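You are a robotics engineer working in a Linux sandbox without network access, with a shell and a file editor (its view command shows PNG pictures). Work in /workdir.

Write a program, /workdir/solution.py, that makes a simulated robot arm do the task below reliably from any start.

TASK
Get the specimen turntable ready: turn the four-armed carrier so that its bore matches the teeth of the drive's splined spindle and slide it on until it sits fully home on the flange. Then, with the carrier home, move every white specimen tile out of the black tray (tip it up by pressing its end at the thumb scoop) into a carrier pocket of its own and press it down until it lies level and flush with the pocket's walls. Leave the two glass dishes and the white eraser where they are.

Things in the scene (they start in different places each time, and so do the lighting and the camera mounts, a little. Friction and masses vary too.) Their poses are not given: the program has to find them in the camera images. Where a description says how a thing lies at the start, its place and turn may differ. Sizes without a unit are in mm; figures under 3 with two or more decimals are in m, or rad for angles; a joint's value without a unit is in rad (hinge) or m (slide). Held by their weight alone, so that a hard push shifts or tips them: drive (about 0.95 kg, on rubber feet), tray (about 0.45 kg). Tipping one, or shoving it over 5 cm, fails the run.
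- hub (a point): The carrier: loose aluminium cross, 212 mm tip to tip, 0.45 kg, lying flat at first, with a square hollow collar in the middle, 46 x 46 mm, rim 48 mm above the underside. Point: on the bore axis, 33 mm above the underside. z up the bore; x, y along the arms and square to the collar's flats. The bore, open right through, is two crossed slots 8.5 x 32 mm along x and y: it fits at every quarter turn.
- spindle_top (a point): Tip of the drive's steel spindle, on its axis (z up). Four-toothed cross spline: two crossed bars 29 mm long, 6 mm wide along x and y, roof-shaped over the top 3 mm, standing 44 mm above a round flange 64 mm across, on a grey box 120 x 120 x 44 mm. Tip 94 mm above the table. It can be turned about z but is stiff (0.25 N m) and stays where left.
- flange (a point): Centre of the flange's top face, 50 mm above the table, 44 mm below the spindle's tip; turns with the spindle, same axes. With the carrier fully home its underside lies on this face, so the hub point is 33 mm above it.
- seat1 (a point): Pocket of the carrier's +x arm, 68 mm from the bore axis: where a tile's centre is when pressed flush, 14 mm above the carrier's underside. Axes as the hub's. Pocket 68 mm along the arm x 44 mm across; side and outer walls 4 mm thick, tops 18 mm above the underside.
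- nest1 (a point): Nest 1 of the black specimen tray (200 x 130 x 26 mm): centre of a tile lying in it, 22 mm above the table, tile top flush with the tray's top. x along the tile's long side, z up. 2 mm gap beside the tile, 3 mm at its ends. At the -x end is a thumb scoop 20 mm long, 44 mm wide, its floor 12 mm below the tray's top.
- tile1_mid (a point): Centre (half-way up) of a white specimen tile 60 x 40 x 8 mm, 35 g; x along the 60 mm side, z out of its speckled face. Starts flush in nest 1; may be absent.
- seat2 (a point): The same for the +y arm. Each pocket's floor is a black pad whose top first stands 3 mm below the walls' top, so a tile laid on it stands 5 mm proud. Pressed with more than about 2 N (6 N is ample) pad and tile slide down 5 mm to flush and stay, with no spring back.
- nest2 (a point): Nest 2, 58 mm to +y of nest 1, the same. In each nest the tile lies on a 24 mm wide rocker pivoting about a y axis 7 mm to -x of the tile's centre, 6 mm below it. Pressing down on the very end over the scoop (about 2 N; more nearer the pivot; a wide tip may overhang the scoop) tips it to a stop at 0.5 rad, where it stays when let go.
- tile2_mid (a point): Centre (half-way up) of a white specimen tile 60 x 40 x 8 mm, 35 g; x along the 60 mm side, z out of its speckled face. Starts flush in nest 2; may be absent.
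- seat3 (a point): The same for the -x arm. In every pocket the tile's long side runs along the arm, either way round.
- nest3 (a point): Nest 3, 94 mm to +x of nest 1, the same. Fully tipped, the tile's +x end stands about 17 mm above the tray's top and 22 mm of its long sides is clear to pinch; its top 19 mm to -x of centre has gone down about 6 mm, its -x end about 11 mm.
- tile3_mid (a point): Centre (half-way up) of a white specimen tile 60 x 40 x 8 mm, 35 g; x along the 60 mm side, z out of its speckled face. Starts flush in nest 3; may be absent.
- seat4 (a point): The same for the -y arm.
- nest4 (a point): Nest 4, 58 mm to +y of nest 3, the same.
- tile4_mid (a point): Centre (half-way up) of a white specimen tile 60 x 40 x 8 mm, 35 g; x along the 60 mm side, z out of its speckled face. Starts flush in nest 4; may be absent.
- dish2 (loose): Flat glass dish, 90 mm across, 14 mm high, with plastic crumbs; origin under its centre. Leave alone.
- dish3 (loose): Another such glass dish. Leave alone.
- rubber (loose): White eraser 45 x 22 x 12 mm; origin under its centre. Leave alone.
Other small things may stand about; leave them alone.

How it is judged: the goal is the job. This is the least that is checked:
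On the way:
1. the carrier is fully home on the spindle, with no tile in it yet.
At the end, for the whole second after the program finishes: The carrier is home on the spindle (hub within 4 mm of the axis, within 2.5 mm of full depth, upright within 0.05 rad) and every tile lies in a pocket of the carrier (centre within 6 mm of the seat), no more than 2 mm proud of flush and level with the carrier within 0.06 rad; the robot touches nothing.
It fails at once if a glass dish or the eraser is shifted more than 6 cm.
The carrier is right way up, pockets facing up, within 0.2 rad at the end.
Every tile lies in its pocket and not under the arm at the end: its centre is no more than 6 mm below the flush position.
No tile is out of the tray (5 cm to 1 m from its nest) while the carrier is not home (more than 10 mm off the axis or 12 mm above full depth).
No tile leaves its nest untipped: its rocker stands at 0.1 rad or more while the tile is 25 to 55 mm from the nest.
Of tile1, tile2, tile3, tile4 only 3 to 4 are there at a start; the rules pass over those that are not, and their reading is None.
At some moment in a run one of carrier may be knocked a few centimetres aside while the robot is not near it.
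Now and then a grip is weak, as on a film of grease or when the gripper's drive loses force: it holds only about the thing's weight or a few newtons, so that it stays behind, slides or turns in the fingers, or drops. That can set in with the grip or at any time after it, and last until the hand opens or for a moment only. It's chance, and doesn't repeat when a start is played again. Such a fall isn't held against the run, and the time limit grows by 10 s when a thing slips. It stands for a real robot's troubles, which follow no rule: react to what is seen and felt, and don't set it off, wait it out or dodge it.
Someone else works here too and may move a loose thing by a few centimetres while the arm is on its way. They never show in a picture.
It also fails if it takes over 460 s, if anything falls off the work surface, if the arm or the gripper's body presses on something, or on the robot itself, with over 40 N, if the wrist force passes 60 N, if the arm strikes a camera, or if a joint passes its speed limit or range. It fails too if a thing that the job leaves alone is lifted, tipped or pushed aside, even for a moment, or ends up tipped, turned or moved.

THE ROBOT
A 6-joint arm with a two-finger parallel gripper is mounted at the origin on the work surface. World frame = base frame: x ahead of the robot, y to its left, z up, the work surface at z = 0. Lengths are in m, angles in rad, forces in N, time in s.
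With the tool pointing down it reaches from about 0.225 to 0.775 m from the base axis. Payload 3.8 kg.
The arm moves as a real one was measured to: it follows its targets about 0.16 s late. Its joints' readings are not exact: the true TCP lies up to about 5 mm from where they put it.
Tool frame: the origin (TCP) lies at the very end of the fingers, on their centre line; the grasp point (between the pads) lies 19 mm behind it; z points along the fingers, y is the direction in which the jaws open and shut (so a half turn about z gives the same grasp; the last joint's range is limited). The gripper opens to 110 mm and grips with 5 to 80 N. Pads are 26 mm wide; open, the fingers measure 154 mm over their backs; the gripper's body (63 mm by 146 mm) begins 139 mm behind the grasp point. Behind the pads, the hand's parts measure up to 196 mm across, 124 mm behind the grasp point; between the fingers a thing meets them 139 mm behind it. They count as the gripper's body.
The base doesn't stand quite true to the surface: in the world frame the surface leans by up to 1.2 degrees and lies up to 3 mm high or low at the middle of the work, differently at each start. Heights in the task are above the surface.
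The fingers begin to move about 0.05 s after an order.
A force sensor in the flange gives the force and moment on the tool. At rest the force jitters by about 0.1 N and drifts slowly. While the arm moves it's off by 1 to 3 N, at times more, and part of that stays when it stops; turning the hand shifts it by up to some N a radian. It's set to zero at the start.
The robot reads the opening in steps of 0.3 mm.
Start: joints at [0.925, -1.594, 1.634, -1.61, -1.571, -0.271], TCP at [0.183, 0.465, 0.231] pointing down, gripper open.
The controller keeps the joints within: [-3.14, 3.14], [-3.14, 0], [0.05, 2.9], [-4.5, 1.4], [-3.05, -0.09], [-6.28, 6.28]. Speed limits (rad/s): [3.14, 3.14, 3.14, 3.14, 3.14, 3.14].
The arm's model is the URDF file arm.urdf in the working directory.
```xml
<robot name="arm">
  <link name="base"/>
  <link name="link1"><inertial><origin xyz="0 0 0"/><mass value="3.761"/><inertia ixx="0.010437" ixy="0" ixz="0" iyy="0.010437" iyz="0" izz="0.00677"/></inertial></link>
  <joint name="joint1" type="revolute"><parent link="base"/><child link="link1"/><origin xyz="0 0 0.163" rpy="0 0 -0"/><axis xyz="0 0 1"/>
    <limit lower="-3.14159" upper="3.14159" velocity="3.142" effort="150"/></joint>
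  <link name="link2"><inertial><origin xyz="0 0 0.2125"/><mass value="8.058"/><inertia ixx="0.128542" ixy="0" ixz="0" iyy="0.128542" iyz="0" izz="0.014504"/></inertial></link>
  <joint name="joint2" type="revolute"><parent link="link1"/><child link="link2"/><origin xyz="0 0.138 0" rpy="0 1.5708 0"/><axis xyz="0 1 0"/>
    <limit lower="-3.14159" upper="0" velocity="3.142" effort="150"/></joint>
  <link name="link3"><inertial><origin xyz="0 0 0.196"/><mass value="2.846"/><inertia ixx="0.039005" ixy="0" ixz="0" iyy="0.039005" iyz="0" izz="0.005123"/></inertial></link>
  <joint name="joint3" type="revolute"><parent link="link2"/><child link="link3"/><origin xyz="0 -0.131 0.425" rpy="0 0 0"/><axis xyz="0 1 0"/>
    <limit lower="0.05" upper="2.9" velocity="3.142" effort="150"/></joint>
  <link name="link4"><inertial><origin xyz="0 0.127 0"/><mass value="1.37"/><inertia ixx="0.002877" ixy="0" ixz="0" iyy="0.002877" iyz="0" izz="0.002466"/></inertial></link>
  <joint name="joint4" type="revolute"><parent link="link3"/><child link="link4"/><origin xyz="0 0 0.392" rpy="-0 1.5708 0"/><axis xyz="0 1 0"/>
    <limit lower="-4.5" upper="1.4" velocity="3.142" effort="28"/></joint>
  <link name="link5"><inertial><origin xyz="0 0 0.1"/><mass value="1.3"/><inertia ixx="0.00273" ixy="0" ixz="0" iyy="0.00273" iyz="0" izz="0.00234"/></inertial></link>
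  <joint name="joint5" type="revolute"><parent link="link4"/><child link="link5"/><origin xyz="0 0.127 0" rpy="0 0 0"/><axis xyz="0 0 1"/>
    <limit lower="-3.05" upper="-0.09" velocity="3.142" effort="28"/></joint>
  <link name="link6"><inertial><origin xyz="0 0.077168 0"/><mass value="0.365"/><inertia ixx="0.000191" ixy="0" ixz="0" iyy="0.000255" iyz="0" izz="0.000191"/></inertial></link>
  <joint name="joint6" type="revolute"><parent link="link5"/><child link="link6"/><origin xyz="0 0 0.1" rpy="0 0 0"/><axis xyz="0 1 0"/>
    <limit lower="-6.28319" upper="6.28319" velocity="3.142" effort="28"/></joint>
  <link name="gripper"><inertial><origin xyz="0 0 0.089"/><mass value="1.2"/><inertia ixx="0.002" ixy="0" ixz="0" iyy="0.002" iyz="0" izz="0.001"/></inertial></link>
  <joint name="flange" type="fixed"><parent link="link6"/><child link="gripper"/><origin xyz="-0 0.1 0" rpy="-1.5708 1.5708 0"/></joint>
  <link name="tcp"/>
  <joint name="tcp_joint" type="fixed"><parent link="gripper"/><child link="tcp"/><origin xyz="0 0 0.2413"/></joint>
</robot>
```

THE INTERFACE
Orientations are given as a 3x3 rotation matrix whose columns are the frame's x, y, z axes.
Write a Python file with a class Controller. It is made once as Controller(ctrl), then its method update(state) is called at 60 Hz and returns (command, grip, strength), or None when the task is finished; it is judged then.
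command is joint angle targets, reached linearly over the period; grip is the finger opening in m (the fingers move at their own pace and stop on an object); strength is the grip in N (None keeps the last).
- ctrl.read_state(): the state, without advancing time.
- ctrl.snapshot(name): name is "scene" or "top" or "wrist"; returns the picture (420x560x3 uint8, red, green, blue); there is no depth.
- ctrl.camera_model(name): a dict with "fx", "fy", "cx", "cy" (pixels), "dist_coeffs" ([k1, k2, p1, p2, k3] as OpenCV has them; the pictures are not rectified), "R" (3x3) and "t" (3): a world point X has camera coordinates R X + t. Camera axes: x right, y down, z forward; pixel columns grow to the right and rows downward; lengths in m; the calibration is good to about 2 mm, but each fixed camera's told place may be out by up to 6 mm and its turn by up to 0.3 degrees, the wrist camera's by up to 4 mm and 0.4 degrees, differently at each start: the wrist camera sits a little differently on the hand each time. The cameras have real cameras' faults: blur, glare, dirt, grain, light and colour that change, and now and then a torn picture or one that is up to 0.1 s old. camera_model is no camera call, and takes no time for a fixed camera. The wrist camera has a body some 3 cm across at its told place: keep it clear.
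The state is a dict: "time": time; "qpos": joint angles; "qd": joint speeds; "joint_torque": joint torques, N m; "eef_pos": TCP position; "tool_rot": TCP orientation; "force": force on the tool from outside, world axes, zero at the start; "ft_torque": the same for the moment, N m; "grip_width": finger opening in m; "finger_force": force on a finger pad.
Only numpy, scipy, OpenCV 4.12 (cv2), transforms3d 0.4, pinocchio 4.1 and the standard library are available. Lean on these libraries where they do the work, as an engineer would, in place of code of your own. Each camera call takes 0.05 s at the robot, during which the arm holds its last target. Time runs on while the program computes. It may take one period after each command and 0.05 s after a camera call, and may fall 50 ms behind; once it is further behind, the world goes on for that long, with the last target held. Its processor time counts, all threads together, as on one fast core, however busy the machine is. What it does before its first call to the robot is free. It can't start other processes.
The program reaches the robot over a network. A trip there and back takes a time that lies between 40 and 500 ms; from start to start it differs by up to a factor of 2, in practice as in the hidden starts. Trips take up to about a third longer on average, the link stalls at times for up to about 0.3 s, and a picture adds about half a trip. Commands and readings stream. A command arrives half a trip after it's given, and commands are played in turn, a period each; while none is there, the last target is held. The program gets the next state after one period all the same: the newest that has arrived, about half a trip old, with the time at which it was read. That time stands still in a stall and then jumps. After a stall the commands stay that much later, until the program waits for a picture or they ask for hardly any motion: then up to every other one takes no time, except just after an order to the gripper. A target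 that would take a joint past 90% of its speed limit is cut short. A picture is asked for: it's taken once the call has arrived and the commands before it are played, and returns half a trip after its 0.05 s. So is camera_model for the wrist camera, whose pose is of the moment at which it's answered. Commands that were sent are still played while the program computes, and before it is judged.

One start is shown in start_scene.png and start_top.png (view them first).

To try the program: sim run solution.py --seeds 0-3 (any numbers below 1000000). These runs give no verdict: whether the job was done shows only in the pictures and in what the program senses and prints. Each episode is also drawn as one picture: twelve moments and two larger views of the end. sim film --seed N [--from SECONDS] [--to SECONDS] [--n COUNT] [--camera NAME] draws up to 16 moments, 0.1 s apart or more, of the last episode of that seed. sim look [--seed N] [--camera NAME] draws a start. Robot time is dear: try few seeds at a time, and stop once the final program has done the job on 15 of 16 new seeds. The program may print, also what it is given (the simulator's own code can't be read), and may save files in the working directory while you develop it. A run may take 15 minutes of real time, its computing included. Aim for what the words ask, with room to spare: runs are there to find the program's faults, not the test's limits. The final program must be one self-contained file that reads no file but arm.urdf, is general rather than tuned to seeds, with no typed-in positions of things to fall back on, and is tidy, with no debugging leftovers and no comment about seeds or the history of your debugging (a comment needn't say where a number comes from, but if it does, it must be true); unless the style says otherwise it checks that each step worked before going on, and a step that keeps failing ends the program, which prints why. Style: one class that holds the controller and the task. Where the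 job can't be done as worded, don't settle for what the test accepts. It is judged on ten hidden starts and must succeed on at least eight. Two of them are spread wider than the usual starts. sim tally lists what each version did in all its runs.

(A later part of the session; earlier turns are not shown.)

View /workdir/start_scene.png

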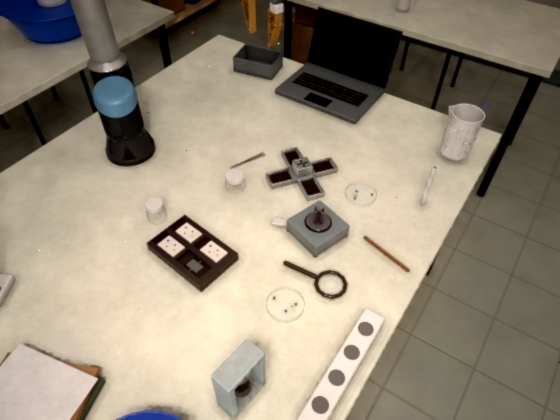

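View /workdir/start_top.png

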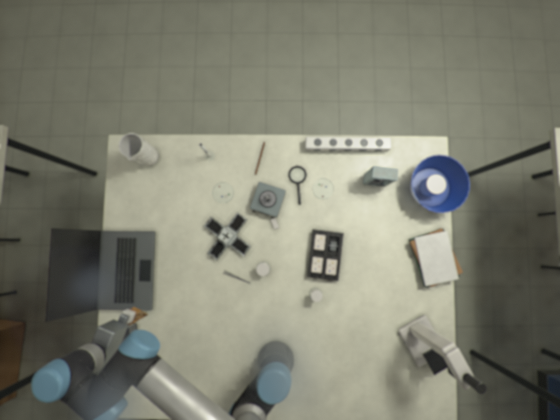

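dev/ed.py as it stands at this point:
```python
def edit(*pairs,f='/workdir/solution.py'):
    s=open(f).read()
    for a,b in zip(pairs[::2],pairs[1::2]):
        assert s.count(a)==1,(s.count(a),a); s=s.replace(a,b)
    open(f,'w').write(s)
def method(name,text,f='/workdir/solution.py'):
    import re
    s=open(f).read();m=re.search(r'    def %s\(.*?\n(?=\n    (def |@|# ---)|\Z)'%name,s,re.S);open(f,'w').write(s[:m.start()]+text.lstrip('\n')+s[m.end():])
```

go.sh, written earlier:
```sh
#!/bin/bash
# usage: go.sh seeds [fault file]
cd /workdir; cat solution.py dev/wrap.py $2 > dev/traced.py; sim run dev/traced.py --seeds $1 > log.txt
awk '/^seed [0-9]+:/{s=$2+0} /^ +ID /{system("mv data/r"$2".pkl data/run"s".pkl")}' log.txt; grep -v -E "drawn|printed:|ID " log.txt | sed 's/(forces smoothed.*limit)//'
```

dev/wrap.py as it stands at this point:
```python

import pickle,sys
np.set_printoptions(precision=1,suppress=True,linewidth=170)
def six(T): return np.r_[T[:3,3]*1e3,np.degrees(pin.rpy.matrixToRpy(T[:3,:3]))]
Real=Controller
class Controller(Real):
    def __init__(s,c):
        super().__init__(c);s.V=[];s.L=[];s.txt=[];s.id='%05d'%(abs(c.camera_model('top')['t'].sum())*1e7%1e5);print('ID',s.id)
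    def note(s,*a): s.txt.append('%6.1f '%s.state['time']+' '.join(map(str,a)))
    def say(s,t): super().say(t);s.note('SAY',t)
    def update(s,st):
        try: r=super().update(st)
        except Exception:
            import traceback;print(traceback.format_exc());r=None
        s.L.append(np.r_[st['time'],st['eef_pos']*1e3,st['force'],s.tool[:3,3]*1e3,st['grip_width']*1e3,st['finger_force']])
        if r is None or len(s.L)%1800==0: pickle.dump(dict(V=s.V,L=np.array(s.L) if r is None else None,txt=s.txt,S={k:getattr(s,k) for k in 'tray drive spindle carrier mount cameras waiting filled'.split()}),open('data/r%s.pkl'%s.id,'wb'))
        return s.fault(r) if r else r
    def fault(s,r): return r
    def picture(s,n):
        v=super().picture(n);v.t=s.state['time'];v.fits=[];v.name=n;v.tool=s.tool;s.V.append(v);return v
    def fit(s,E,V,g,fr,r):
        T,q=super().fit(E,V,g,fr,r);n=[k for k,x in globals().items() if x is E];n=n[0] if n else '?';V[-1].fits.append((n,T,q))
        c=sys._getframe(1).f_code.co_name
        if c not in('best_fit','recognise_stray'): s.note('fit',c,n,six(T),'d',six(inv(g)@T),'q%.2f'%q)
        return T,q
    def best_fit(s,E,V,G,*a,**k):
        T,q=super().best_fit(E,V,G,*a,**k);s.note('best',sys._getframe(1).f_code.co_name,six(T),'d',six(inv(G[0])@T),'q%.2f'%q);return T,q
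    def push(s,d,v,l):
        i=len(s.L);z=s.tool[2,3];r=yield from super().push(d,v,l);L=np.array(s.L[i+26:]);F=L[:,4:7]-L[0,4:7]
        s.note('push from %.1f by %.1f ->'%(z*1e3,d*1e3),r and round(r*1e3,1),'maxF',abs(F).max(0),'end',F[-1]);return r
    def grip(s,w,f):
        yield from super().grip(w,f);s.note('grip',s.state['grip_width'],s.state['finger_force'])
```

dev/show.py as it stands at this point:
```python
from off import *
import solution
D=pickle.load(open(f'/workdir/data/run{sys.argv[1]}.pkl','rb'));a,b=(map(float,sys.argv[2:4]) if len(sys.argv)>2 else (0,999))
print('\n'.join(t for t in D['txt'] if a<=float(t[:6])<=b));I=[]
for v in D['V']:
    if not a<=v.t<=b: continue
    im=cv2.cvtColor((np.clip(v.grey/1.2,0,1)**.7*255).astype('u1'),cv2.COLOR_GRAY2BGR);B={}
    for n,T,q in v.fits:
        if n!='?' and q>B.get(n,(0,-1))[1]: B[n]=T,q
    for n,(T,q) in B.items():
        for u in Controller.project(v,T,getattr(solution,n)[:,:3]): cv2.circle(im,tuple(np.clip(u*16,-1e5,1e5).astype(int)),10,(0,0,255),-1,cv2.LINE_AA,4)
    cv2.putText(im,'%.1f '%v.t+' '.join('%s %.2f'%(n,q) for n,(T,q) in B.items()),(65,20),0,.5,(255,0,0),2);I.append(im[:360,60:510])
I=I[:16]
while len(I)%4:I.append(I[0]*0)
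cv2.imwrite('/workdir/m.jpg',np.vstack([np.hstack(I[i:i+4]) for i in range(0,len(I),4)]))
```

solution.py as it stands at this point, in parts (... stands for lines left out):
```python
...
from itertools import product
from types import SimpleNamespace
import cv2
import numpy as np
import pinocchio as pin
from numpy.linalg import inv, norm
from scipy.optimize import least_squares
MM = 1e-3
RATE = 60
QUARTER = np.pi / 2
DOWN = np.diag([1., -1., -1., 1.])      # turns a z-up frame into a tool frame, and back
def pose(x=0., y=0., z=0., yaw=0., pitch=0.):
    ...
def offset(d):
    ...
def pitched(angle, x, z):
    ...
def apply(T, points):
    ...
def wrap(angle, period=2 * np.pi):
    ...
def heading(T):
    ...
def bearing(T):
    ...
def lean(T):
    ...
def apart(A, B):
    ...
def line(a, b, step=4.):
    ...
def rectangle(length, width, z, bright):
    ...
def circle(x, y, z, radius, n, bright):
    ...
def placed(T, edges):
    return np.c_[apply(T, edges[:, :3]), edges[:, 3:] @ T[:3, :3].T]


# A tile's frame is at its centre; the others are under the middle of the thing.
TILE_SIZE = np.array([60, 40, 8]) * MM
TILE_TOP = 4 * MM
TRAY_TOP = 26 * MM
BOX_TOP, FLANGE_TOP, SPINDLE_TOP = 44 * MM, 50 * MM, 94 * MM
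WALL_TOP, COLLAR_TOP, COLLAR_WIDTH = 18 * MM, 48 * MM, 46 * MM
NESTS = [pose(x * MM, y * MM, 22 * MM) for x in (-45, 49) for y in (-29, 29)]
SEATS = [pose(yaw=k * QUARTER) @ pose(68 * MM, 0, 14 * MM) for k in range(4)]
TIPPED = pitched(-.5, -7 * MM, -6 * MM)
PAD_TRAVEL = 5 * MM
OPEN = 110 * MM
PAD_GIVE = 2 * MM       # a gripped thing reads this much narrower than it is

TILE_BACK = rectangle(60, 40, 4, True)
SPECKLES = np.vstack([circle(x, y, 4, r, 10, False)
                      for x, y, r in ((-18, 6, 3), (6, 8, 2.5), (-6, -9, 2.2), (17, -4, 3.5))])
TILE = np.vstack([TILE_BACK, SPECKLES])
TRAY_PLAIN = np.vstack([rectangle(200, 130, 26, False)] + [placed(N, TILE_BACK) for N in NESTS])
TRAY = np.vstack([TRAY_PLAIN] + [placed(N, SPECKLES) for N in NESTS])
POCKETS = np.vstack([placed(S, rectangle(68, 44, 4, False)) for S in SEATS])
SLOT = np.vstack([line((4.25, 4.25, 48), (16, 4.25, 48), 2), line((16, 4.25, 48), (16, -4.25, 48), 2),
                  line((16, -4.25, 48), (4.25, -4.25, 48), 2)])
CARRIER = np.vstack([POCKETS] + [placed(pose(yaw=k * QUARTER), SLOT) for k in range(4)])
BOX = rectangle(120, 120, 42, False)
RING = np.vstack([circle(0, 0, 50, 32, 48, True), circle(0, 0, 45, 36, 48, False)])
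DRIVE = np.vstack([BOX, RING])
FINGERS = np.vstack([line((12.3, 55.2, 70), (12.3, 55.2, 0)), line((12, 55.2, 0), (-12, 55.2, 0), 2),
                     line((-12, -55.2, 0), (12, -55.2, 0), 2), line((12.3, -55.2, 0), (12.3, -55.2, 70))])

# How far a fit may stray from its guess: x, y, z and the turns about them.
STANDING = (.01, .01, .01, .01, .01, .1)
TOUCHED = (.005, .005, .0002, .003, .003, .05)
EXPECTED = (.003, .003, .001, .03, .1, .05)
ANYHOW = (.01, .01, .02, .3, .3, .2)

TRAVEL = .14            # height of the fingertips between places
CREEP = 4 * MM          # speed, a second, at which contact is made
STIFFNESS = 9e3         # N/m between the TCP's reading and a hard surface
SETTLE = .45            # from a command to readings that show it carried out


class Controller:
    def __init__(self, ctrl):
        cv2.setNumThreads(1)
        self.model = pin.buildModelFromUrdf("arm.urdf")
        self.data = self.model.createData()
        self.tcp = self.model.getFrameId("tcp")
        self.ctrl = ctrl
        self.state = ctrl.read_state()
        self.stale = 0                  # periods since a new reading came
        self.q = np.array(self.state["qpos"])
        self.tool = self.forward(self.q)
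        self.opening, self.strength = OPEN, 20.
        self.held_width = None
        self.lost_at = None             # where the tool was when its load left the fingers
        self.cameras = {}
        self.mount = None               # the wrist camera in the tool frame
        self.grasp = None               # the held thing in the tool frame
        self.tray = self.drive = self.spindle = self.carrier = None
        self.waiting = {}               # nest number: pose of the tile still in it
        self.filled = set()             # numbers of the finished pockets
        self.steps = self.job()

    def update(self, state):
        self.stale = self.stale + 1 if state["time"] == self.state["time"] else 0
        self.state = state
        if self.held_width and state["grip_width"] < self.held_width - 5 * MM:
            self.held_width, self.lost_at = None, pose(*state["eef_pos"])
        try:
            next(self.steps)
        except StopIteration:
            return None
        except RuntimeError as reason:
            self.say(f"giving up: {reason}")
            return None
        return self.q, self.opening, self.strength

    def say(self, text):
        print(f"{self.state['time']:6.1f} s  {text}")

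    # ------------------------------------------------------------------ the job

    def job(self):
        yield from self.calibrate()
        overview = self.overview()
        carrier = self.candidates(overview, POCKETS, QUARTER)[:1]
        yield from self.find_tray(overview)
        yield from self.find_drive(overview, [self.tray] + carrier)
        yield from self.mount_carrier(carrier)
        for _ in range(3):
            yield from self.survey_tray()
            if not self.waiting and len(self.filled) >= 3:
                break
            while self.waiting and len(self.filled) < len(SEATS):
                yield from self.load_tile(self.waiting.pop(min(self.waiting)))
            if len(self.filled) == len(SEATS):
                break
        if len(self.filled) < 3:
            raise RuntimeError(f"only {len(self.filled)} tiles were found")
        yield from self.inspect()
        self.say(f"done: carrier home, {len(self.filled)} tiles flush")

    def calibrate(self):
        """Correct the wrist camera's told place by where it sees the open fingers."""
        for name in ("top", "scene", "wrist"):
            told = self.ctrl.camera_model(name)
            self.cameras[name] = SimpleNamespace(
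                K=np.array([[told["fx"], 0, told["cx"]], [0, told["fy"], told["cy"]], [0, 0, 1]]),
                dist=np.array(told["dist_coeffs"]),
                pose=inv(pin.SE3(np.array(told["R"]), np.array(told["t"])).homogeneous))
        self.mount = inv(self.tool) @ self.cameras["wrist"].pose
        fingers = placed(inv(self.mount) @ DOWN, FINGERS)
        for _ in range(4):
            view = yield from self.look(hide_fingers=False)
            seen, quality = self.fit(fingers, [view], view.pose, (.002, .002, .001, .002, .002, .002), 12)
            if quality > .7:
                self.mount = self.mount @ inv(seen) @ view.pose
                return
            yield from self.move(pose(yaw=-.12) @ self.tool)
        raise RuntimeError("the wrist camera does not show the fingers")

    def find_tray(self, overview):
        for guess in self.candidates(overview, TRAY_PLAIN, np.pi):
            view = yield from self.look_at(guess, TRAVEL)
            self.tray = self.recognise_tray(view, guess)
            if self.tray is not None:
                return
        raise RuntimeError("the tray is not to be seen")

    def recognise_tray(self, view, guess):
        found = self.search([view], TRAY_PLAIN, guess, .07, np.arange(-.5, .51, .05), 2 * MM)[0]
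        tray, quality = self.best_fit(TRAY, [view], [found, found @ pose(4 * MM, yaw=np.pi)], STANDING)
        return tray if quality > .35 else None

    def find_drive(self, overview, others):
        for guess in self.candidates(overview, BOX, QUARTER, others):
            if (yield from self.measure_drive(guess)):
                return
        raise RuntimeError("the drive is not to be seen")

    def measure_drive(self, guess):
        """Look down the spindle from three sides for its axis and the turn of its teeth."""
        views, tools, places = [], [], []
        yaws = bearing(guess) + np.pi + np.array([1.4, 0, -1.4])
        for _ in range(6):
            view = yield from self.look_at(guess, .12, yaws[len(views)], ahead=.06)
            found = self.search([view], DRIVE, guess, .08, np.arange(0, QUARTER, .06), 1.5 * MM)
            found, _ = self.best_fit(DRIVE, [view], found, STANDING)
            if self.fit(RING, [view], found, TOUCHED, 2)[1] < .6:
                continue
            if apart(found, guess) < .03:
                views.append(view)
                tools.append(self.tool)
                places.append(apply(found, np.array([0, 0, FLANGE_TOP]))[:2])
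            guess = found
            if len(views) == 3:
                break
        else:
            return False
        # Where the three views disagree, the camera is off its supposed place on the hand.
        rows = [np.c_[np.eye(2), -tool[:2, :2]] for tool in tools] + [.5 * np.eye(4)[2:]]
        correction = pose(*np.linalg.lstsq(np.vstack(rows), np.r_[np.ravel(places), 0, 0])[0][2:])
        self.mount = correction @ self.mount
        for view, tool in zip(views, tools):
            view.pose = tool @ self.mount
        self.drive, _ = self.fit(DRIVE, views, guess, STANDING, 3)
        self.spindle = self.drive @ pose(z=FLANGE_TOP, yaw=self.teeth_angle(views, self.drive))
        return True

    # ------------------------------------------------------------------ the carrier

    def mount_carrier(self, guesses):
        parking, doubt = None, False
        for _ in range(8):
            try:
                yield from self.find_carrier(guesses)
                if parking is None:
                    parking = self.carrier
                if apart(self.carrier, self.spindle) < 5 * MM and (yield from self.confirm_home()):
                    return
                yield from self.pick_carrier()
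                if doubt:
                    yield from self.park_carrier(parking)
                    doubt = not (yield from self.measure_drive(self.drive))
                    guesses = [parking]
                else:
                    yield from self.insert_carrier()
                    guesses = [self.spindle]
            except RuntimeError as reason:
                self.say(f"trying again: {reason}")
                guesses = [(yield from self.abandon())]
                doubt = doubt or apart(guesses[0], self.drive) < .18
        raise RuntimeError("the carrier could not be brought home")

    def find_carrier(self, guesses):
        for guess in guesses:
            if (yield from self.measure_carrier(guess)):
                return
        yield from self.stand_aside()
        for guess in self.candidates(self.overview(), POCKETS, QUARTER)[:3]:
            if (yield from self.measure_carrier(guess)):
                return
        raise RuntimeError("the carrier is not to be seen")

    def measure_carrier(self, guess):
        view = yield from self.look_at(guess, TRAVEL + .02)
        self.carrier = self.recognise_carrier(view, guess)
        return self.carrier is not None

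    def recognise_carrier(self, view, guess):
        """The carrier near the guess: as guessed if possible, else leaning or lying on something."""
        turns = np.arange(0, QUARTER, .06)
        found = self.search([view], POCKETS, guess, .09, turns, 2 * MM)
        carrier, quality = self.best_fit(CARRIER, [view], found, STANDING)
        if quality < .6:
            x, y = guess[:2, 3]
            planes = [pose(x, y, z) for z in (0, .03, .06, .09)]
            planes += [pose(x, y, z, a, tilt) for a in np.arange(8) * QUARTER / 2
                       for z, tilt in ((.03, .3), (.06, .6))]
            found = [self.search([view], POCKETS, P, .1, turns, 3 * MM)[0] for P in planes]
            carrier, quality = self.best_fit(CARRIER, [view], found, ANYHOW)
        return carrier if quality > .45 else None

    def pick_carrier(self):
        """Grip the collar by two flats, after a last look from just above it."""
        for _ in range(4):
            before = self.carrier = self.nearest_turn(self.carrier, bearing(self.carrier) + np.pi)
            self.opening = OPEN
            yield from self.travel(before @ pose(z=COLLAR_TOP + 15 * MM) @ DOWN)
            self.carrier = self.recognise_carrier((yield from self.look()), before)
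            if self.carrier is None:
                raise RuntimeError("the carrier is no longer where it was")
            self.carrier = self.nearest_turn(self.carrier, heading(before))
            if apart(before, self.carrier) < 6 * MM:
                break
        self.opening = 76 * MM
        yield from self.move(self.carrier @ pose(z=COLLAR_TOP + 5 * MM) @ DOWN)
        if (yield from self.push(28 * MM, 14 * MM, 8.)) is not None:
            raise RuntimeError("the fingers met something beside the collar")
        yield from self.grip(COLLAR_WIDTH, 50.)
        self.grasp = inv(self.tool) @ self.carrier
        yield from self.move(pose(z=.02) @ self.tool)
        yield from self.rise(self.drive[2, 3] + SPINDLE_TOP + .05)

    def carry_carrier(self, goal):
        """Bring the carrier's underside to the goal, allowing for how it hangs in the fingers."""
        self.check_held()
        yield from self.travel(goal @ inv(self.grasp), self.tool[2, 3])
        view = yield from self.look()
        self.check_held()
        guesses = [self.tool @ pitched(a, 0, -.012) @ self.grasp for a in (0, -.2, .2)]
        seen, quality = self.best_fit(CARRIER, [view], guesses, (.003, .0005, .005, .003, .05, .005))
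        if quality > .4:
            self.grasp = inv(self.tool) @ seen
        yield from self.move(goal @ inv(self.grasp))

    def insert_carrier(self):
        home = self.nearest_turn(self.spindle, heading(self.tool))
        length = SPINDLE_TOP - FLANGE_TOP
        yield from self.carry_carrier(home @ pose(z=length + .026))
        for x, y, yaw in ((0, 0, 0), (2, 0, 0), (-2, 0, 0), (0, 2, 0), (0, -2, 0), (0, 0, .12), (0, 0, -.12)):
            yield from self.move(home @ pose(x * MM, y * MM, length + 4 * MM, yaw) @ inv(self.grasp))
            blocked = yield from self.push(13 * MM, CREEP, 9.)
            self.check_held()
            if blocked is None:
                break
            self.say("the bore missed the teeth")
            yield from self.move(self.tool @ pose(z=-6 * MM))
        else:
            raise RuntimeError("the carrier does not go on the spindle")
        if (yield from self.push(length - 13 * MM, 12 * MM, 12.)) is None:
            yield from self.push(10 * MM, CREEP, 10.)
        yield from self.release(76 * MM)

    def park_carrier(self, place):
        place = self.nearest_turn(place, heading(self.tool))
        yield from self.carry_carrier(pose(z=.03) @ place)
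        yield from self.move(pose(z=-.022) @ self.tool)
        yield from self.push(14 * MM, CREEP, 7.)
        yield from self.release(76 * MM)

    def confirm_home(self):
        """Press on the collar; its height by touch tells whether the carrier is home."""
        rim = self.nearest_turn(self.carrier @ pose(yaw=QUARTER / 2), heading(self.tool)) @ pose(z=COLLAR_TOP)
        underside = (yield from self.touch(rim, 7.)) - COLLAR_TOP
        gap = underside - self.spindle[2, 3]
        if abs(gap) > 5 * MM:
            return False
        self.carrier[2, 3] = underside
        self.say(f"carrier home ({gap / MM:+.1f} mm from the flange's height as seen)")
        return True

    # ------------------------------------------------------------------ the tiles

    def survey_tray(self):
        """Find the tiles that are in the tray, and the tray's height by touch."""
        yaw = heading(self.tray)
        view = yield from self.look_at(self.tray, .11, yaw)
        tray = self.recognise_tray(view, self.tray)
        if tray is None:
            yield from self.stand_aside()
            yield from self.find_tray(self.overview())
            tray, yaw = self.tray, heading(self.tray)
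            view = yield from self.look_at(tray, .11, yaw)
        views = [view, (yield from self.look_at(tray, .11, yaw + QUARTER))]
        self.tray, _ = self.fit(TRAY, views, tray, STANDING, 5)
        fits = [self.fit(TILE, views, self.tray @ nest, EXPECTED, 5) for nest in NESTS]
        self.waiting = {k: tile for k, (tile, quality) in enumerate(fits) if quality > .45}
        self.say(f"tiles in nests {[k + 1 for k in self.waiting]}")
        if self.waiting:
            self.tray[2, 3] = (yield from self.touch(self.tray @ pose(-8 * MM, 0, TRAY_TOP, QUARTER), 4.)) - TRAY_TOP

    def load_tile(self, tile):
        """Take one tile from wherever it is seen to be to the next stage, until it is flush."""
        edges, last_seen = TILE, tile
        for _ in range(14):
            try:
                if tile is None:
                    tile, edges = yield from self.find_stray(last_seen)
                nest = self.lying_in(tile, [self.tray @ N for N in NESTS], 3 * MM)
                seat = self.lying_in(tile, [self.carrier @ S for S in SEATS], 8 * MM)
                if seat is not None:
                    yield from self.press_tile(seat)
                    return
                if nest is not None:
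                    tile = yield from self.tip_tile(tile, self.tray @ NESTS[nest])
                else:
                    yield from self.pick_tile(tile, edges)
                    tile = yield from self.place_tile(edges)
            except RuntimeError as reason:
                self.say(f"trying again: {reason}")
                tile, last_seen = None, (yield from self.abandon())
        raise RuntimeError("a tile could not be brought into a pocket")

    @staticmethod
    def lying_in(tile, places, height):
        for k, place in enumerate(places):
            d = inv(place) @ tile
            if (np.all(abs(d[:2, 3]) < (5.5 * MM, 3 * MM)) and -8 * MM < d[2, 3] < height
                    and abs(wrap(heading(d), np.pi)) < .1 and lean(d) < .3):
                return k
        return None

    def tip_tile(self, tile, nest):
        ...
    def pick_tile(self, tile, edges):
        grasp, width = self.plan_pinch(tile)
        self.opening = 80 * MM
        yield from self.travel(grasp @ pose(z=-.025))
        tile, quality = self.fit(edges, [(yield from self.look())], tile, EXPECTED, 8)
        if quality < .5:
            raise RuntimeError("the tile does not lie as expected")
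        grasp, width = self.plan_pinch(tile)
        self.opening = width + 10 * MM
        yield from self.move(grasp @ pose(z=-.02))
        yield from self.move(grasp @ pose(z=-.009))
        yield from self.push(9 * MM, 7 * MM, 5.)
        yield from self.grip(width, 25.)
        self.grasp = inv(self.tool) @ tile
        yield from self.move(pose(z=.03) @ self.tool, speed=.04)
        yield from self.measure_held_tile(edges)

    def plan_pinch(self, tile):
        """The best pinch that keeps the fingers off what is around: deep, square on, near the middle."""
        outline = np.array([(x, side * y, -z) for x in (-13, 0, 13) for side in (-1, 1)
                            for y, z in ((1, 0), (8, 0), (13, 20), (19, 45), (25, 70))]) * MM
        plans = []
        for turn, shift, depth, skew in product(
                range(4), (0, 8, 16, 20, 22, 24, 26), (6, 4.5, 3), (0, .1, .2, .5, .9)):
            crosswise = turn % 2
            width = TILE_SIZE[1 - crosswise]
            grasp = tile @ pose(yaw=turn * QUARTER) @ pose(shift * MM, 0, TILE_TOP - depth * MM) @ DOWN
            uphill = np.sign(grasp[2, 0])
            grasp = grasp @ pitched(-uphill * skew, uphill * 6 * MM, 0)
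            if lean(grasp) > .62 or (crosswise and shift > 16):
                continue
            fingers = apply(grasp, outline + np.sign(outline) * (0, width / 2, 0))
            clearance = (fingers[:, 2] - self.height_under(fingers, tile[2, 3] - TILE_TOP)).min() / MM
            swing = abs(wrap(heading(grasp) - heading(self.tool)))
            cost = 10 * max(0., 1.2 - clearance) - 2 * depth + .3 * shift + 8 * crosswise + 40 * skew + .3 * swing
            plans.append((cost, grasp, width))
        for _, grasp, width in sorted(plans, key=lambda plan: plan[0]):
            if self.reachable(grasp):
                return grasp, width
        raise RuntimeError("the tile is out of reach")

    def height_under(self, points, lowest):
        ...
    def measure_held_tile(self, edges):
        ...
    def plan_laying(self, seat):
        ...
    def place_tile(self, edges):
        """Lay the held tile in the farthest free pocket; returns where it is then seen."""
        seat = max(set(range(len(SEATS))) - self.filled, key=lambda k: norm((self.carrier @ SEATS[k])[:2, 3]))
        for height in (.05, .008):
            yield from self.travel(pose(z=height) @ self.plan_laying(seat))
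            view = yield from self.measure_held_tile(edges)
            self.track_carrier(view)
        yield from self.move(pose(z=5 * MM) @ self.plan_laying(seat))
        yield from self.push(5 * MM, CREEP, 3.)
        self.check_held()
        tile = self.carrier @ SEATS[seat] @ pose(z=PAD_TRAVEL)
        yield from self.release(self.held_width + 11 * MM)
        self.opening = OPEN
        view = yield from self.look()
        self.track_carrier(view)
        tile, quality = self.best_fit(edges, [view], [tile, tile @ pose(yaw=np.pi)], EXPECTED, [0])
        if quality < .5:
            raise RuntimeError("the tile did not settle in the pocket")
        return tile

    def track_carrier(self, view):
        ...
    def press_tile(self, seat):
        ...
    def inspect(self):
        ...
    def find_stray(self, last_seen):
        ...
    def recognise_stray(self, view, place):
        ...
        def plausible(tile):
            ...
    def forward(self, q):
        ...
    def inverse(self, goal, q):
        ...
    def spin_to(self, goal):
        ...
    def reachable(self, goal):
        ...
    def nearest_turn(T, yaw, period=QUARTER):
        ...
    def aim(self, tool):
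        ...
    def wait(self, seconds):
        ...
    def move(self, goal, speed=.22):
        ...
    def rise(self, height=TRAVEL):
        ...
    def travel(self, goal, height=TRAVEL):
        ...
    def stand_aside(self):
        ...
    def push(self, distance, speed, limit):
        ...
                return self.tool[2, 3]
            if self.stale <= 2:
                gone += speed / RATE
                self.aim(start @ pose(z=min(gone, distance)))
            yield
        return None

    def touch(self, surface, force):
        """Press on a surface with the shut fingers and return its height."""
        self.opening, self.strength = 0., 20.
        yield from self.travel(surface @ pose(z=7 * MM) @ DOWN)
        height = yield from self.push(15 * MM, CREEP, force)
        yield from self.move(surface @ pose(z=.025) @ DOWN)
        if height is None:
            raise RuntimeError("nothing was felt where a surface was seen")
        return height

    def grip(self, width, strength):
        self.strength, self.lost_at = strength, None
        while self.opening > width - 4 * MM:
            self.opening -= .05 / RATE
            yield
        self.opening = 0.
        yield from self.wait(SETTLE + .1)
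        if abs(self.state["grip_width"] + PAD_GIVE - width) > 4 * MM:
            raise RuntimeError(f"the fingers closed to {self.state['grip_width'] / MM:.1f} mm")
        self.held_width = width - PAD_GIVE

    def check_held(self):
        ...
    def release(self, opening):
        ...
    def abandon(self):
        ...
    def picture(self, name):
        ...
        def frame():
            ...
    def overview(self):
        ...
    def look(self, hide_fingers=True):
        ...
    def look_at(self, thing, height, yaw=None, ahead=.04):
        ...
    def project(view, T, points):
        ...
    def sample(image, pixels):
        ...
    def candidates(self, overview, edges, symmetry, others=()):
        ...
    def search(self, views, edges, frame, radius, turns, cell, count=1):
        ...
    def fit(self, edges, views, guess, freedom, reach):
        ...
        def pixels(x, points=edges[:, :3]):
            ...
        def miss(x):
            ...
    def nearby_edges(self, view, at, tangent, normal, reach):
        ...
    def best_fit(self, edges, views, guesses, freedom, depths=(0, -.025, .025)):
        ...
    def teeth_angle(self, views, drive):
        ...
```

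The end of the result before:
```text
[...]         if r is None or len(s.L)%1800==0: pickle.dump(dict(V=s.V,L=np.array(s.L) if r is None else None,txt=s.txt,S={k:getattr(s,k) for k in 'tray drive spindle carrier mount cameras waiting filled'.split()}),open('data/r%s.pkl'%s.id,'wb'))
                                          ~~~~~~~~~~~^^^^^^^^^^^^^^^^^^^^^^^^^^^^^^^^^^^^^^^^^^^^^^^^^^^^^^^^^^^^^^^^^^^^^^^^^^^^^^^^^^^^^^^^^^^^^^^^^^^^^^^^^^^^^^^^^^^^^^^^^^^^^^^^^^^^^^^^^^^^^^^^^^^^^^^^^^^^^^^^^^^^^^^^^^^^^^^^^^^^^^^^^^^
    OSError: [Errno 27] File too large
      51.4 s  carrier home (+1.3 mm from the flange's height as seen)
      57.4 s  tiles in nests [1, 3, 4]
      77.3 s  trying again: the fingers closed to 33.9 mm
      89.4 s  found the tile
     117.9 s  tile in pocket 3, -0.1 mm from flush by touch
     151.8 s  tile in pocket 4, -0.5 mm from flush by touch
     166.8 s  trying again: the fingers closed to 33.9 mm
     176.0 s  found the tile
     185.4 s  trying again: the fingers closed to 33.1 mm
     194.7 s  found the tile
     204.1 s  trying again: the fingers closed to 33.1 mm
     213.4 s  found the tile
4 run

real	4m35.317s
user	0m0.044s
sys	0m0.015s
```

```bash
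cd /workdir; ls -la data/run*; sim film --seed 8 --from 163 --to 168 --n 9 --camera wrist | tee o.txt; cp $(grep -o '/workdir/pics.*png' o.txt) f.png;  sim film --seed 1 --from 79.5 --to 83.5 --n 12 --camera wrist | tee o.txt; cp $(grep -o '/workdir/pics.*png' o.txt) g.png
python3 -c "
import pickle,numpy as np
np.set_printoptions(precision=1,suppress=True,linewidth=170)
L=pickle.load(open('data/run9.pkl','rb'))['L'];print(L[(L[:,0]>84)&(L[:,0]<85.5)][::3][:,[0,3,4,5,6,10,11]])"
```

View /workdir/f.png

View /workdir/g.png

```text
-rw-r--r-- 1 agent agent 67108864 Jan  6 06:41 data/run0.pkl
-rw-r--r-- 1 agent agent 67108864 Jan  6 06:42 data/run1.pkl
-rw-r--r-- 1 agent agent 67108864 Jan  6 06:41 data/run5.pkl
-rw-r--r-- 1 agent agent 67108864 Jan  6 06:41 data/run8.pkl
-rw-r--r-- 1 agent agent 66900050 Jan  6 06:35 data/run9.pkl
picture: /workdir/pics/part_0_8.png
picture: /workdir/pics/part_1_1.png
[[84.  38.9 -5.3  5.2 -0.3 50.   0. ]
 [84.1 38.9 -5.1  5.6 -0.6 50.   0. ]
 [84.1 38.9 -5.1  5.2 -0.6 50.   0. ]
 [84.2 38.9 -5.1  5.4 -0.5 50.   0. ]
 [84.2 38.9 -5.1  5.5 -0.4 48.9  0. ]
 [84.3 38.9 -4.9  5.6 -0.6 46.8  0. ]
 [84.3 38.9 -5.2  5.5 -0.7 44.4  0. ]
 [84.4 38.9 -5.1  5.5 -0.7 42.1  0. ]
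 [84.4 38.9 -5.   5.2 -0.2 39.4  1.3]
 [84.5 38.9 -4.9  5.4 -0.7 37.1 24.9]
 [84.5 38.9 -4.7  5.4 -0.9 37.1 25. ]
 [84.6 38.9 -5.2  5.5 -0.6 37.1 25. ]
 [84.6 38.9 -5.   5.4 -0.8 37.1 25. ]
 [84.7 38.9 -4.9  5.2 -0.3 37.1 25. ]
 [84.7 38.9 -4.9  5.3 -0.3 37.1 25. ]
 [84.8 38.9 -5.   5.6 -0.9 37.1 25. ]
 [84.8 38.9 -4.9  5.5 -0.3 37.1 25. ]
 [84.9 38.9 -4.8  5.3 -0.5 37.1 25. ]
 [84.9 38.9 -5.2  5.5 -0.4 37.1 25. ]
 [85.  38.9 -5.1  5.6 -0.5 37.1 25. ]
 [85.  38.9 -5.   5.7 -0.4 37.1 25. ]
 [85.1 38.9 -5.1  5.5 -0.6 37.1 25. ]
 [85.1 39.  -5.2  5.  -1.1 37.1 25. ]
 [85.2 39.5 -4.9  5.4 -1.  37.1 25. ]
 [85.2 40.4 -5.5  6.  -1.2 37.1 25. ]
 [85.3 41.9 -4.4  6.3 -2.1 37.1 25. ]
 [85.3 44.1 -5.1  6.5 -2.1 37.1 25. ]
 [85.4 46.8 -5.1  6.2 -1.7 37.1 25. ]
 [85.4 50.  -4.6  6.2 -2.1 37.1 25. ]
 [85.5 53.4 -3.9  5.7 -2.2 37.1 25. ]]
```

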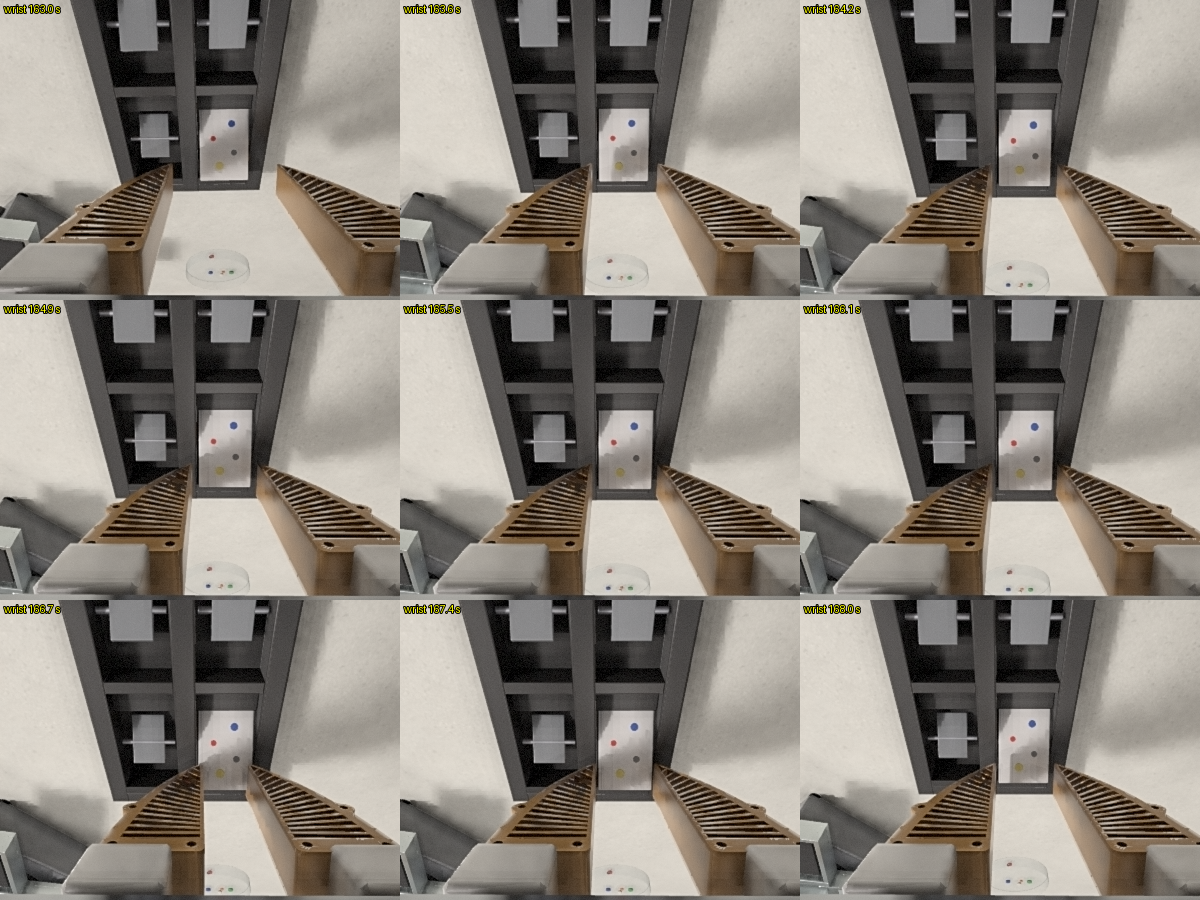

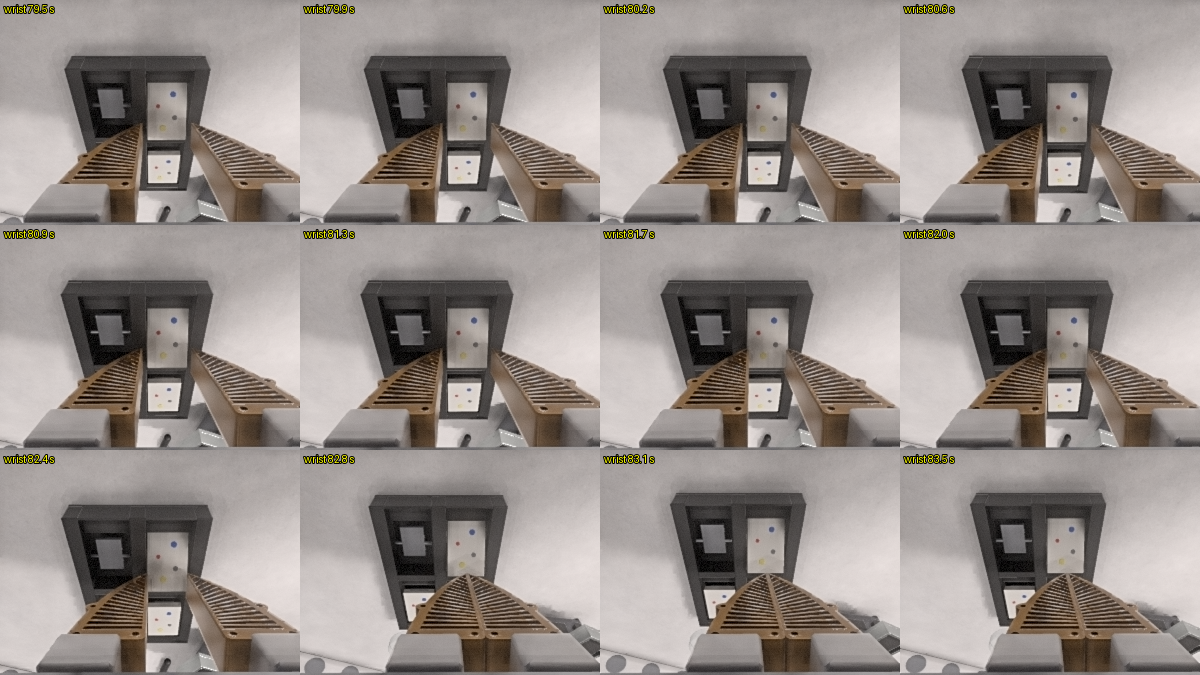

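```bash
cd /workdir/dev; rm ../data/run[0158].pkl; python3 - <<'E'
from ed import *
edit('self.grip(width, 25.)','self.grip(width, 10.)',
'(6, 4.5, 3)','(7, 6, 4.5, 3)',
'def lying_in(tile, places, height):','def lying_in(tile, places, height, tilt=.3):\n        """The number of the nest or pocket that the tile lies in, or None."""',
'lean(d) < .3','lean(d) < tilt',
'rectangle(120, 120, 42, False)','rectangle(119, 119, 42, False)','circle(0, 0, 50, 32, 48, True), circle(0, 0, 45, 36,','circle(0, 0, 50, 31.7, 48, True), circle(0, 0, 45, 35.7,',
'''        self.drive, _ = self.fit(DRIVE, views, guess, STANDING, 3)
''','''        drive, _ = self.fit(DRIVE, views, guess, STANDING, 3)
        spot = drive @ pose(yaw=heading(self.tool) - heading(drive)) @ pose(0, 46 * MM, BOX_TOP)
        drive[2, 3] += (yield from self.touch(spot, 4., self.tool[2, 3] - spot[2, 3])) - spot[2, 3]
        self.drive, _ = self.fit(DRIVE, views, drive, TOUCHED, 3)
''',
'if abs(gap) > 5 * MM:','if not -5 * MM < gap < 2.5 * MM:',
'''        if abs(self.state["grip_width"] + PAD_GIVE - width) > 4 * MM:''','''        if not -7 * MM < self.state["grip_width"] - width < 3 * MM:     # the pads give''',
'self.held_width = width - PAD_GIVE','self.held_width = self.state["grip_width"]',
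'PAD_GIVE = 2 * MM       # a gripped thing reads this much narrower than it is\n','',
'self.held_width - 5 * MM','self.held_width - 8 * MM',
'self.release(self.held_width + 11 * MM)','self.release(self.held_width + 10 * MM)',
'def touch(self, surface, force):','def touch(self, surface, force, headroom=.025):',
'''        yield from self.travel(surface @ pose(z=7 * MM) @ DOWN)
        height = yield from self.push(15 * MM, CREEP, force)
        yield from self.move(surface @ pose(z=.025) @ DOWN)''','''        yield from self.travel(surface @ pose(z=6 * MM) @ DOWN)
        height = yield from self.push(18 * MM, CREEP, force)
        yield from self.move(surface @ pose(z=headroom) @ DOWN)''')
edit("if r is None or len(s.L)%1800==0: pickle.dump(dict(V=s.V,","if r is None: pickle.dump(dict(V=[SimpleNamespace(**{**vars(v),'grey':np.clip(v.grey*10000,0,65535).astype('u2'),'clear':np.packbits(v.clear>0,axis=1)}) for v in s.V[:115]],",
"s.note('grip',","s.note('grip',six(s.tool),",
"    def grip(s","    def plan_pinch(s,t):\n        g,w=super().plan_pinch(t);s.note('pinch',six(inv(t)@g@DOWN),w);return g,w\n    def grip(s",f='wrap.py')
edit("D=pickle.load(open(f'/workdir/data/run{sys.argv[1]}.pkl','rb'));","D=load(sys.argv[1]);",f='show.py')
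open('off.py','a').write('''def load(n):
    D=pickle.load(open(f'/workdir/data/run{n}.pkl','rb'))
    for v in D['V']: v.grey=v.grey.astype('f4')/10000;v.clear=np.unpackbits(v.clear,axis=1).astype('f4')
    return D
''')
E
time ./go.sh 1,5,8,12; python3 show.py 8 | grep -E "pinch|grip|pick_tile|held|inspect|push"
```

```text
seed 1: ran (217.46 s, 3.98 s of it while the program computed)
  peaks : {'wrist_N': 19.15, 'joint_speed': 0.71}; upsets: ['carrier knocked at 62.7 s']
      60.6 s  carrier home (-0.5 mm from the flange's height as seen)
      66.7 s  tiles in nests [2, 3, 4]
     107.5 s  tile in pocket 3, -1.6 mm from flush by touch
     144.1 s  tile in pocket 2, +0.4 mm from flush by touch
     181.4 s  tile in pocket 4, -0.1 mm from flush by touch
     214.6 s  giving up: the tray is not to be seen
seed 5: ran (226.92 s, 2.76 s of it while the program computed)
  peaks : {'wrist_N': 23.24, 'joint_speed': 0.78}; upsets: ['carrier knocked at 24.4 s']
      62.8 s  carrier home (-0.0 mm from the flange's height as seen)
      69.7 s  tiles in nests [1, 2, 3, 4]
     110.1 s  tile in pocket 3, -0.7 mm from flush by touch
     145.1 s  tile in pocket 2, +0.3 mm from flush by touch
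     182.2 s  tile in pocket 4, -0.3 mm from flush by touch
     219.3 s  tile in pocket 1, +0.9 mm from flush by touch
     224.1 s  done: carrier home, 4 tiles flush
seed 8: ran (195.57 s, 4.42 s of it while the program computed)
  peaks : {'wrist_N': 22.04, 'joint_speed': 0.8}; upsets: ['carrier was moved 16 mm at 23.5 s', 'carrier knocked at 58.3 s']
      56.4 s  carrier home (-0.3 mm from the flange's height as seen)
      62.4 s  tiles in nests [1, 3, 4]
     100.5 s  tile in pocket 3, +0.4 mm from flush by touch
     134.8 s  tile in pocket 4, -0.7 mm from flush by touch
     168.6 s  tile in pocket 2, -1.9 mm from flush by touch
     193.1 s  giving up: the tray is not to be seen
seed 12: ran (270.41 s, 3.77 s of it while the program computed)
  peaks : {'wrist_N': 17.59, 'joint_speed': 0.66}; upsets: ['carrier knocked at 12.0 s']
      65.2 s  carrier home (-0.8 mm from the flange's height as seen)
      76.4 s  tiles in nests [1, 2, 3, 4]
     120.4 s  tile in pocket 3, -0.9 mm from flush by touch
     138.4 s  trying again: it slipped from the fingers
     150.9 s  found the tile
     184.8 s  tile in pocket 4, -2.3 mm from flush by touch
     224.5 s  tile in pocket 2, -1.4 mm from flush by touch
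     262.6 s  tile in pocket 1, -2.2 mm from flush by touch
     267.3 s  done: carrier home, 4 tiles flush
4 run
  20.8 push from 51.5 by 18.0 -> 46.5 maxF [ 5.6  1.4 15.2] end [-5.6  1.1 15.2]
  31.2 push from 55.7 by 28.0 -> None maxF [0.8 1.  0.9] end [ 0.3 -0.1 -0.6]
  32.4 grip [ 508.5 -366.3   27.7 -180.     0.1  117.5] 0.043921 49.99834233085494
  41.7 push from 126.0 by 13.0 -> None maxF [0.8 0.8 1. ] end [-0.4 -0.6 -0. ]
  45.2 push from 113.0 by 31.0 -> None maxF [1.  0.8 1.5] end [ 0.1 -0.5  0.7]
  47.7 push from 82.0 by 10.0 -> 77.9 maxF [ 6.7  2.2 25.7] end [-6.7  2.1 25.7]
  55.9 push from 105.1 by 18.0 -> 100.0 maxF [ 3.6  1.2 14.9] end [-3.6  1.2 14.9]
  67.4 push from 34.1 by 18.0 -> 28.2 maxF [ 3.7  2.4 15.8] end [-3.7 -2.4 15.8]
  74.2 push from 31.4 by 15.0 -> 20.5 maxF [ 2.9  1.9 10. ] end [-2.8  1.6  9.9]
  75.0 pinch [24.  0. -3.  0.  0.  0.] 0.04
  77.2 fit pick_tile TILE [346.1 258.6  26.3   0.4 -26.5 -27.3] d [-0.7 -0.1 -0.6 -0.3  1.6  0.5] q0.93
  77.2 pinch [26. -0. -3.  0.  0.  0.] 0.04
  81.1 push from 43.2 by 9.0 -> None maxF [0.8 0.7 0.6] end [ 0.2 -0.1  0.2]
  81.9 grip [ 368.   247.4   35.2 -179.6  -26.5  -27.3] 0.037872 9.99997392296791
  83.1 fit measure_held_tile TILE [346.1 258.3  56.1   0.2 -27.7 -27.2] d [ 0.1 -0.3 -0.2 -0.1 -1.2  0.1] q0.91
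  87.3 fit measure_held_tile TILE [561.2 -46.8 122.7  -0.1  -4.1 -38. ] d [ 0.2  0.1 -0.3 -0.3 -3.  -0.3] q0.84
  89.4 fit measure_held_tile TILE [560.6 -46.5  80.6  -0.2  -4.1 -38.4] d [ 0.1 -0.1 -0.3 -0.2 -0.1  0.1] q0.89
  92.8 push from 75.4 by 5.0 -> None maxF [0.8 0.9 0.6] end [-0.3 -0.4 -0.2]
 100.0 push from 78.5 by 18.0 -> 69.9 maxF [ 3.6  1.8 12.3] end [-3.6  1.5 12.3]
 107.7 push from 30.5 by 15.0 -> 18.7 maxF [2.1 1.7 9.1] end [-1.7  1.3  7.2]
 108.5 pinch [24. -0. -3.  0.  0.  0.] 0.04
 110.7 fit pick_tile TILE [431.8 214.7  26.6  -0.1 -25.9 -26.5] d [ 2.7  0.9 -0.6 -0.4  2.3  1.6] q0.88
 110.7 pinch [26. -0. -3.  0.  0.  0.] 0.04
 114.6 push from 43.4 by 9.0 -> None maxF [0.9 0.7 0.8] end [-0.4  0.2 -0.3]
 115.4 grip [453.9 203.6  35.3 179.9 -25.9 -26.5] 0.037872 9.999860683456063
 116.6 fit measure_held_tile TILE [430.8 214.6  55.2  -0.4 -19.7 -26.4] d [-1.4 -0.6 -0.9 -0.2  6.1  0.1] q0.61
 116.6 fit measure_held_tile TILE [439.1 212.2  94.1  -0.1  65.7 -26.7] d [ 1.5 -0.  -0.6  0.1  5.6  0. ] q0.06
 116.6 fit measure_held_tile TILE [431.3 208.3  89.1   0.3  45.  -26.6] d [ 3.4  0.  -3.3  0.4 -6.5  0. ] q0.47
 116.6 fit measure_held_tile TILE [431.9 220.3  93.8   0.2  45.  -26.7] d [ 0.4 -0.   1.3  0.3  2.1 -0. ] q0.64
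 116.6 fit measure_held_tile TILE [432.8 230.4  90.2  -0.5  29.9 -27.1] d [ 3.1  0.4  1.7 -0.1 -4.5 -0.4] q0.26
 116.6 fit measure_held_tile TILE [436.5 215.8  77.5   0.   23.3 -26.9] d [ 0.1  0.1  0.   0.3 -2.4 -0.3] q0.17
 116.6 fit measure_held_tile TILE [419.7 220.3  79.5  -0.5  20.7 -27.2] d [ 1.5  0.6  0.2 -0.2  3.6 -0.6] q0.21
 116.6 fit measure_held_tile TILE [416.  221.7  74.   -0.2   1.3 -27.8] d [-0.2  1.2 -0.1  0.1 -7.2 -1.2] q0.32
 116.6 fit measure_held_tile TILE [420.1 218.1  67.9  -0.   -3.8 -26.9] d [ 0.6 -0.2  0.   0.  -3.7 -0.4] q0.34
 116.6 fit measure_held_tile TILE [424.5 216.9  62.9  -0.3  -9.5 -26.5] d [ 0.7  0.7 -0.3 -0.2 -0.9  0. ] q0.35
 116.6 fit measure_held_tile TILE [428.1 215.8  58.8  -0.3 -14.9 -26.7] d [ 0.3  0.3 -0.6 -0.2  2.3 -0.1] q0.51
 116.6 fit measure_held_tile TILE [430.7 214.5  55.2  -0.5 -19.7 -26.3] d [-0.4  0.4 -0.9 -0.3  6.1  0.2] q0.61
 116.6 fit measure_held_tile TILE [433.8 213.3  52.7   0.  -43.2 -26.7] d [ 0.  -0.4 -0.7  0.  -8.8 -0.2] q0.88
 116.6 fit measure_held_tile TILE [435.3 212.8  50.4   0.3 -41.7 -26.8] d [-0.2 -0.1  0.4  0.2  1.3 -0.2] q0.89
 116.6 fit measure_held_tile TILE [437.  212.3  47.9   0.5 -40.8 -26.9] d [ 0.3  0.2  1.4  0.3 10.9 -0.3] q0.84
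 116.6 fit measure_held_tile TILE [439.4 211.7  44.2   0.8 -41.8 -27.2] d [ 0.8 -0.3  1.4  0.3 18.5 -0.6] q0.60
 116.6 fit measure_held_tile TILE [441.4 212.4  32.7   1.5 -66.8 -28.1] d [-0.8  0.3  0.1  0.1  2.  -0.7] q0.25
 116.6 fit measure_held_tile TILE [446.4 211.5  27.7   4.7 -77.9 -31.4] d [-0.2 -0.3 -0.1 -0.  -0.5 -1.1] q0.20
 116.6 fit measure_held_tile TILE [ 450.   204.7   28.5 -170.8  -87.5  144.1] d [ 0.5 -1.7 -0.1 -0.2 -6.4  0.3] q0.23
 116.6 fit measure_held_tile TILE [ 454.5  203.    41.9 -169.8  -80.9  143.3] d [ 0.8 -0.3 -0.   0.  -4.3  1.5] q0.26
 116.6 fit measure_held_tile TILE [ 459.1  200.7   35.1 -169.3  -80.7  142.6] d [-0.6 -0.3  0.4  0.1  4.1  1.6] q0.23
 116.6 fit measure_held_tile TILE [454.9 191.8  48.6 177.6 -74.9 155.9] d [ 0.3  0.8  0.2 -0.1  6.7 -0.7] q0.15
 121.3 fit measure_held_tile TILE [549.1  48.1 125.1   0.   -4.5  51.3] d [-0.3  0.1 -0.1 -0.2  4.2 -0.2] q0.92
 123.4 fit measure_held_tile TILE [549.2  48.5  83.3   0.1  -8.7  51.9] d [ 0.1 -0.2  0.  -0.2 -0.   0.4] q0.99
 126.8 push from 83.4 by 5.0 -> None maxF [1.3 0.5 1. ] end [ 0.7  0.2 -0.6]
 134.3 push from 78.7 by 18.0 -> 69.0 maxF [ 1.9  1.3 10.6] end [-1.5 -0.9 10.6]
 142.0 push from 31.5 by 15.0 -> None maxF [1.7 1.  3. ] end [-1.7  0.7  2.7]
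 142.8 pinch [26.  0. -3. -0.  0.  0.] 0.04
 145.0 fit pick_tile TILE [457.5 266.8  26.7  -0.1 -25.7 -26.5] d [ 1.2  0.9 -0.7 -0.4  2.4  1.2] q0.94
 145.0 pinch [26.  0. -3.  0.  0.  0.] 0.04
 148.8 push from 43.4 by 9.0 -> None maxF [0.8 0.8 1.2] end [-0.2 -0.2 -0.2]
 149.6 grip [479.6 255.8  35.3 179.9 -25.7 -26.5] 0.037083 9.999963871669024
 150.8 fit measure_held_tile TILE [457.7 266.3  56.1  -0.3 -27.  -26.4] d [ 0.1 -0.4 -0.8 -0.2 -1.2  0. ] q0.89
 154.8 fit measure_held_tile TILE [ 465.4  -57.6  121.4   -0.4   -1.4 -128.8] d [ 0.1  0.2 -0.5 -0.1 -0.3 -0.5] q0.71
 157.0 fit measure_held_tile TILE [ 465.7  -57.8   78.8   -0.4   -2.7 -128. ] d [ 0.2 -0.1 -0.6 -0.2 -1.3  0.4] q0.89
 160.3 push from 75.8 by 5.0 -> None maxF [0.5 0.4 0.6] end [-0.3 -0.1 -0.1]
 168.1 push from 78.8 by 18.0 -> 67.8 maxF [ 3.2  2.4 11.8] end [-3.2 -1.9 11.8]

real	5m22.091s
user	0m0.041s
sys	0m0.022s
```

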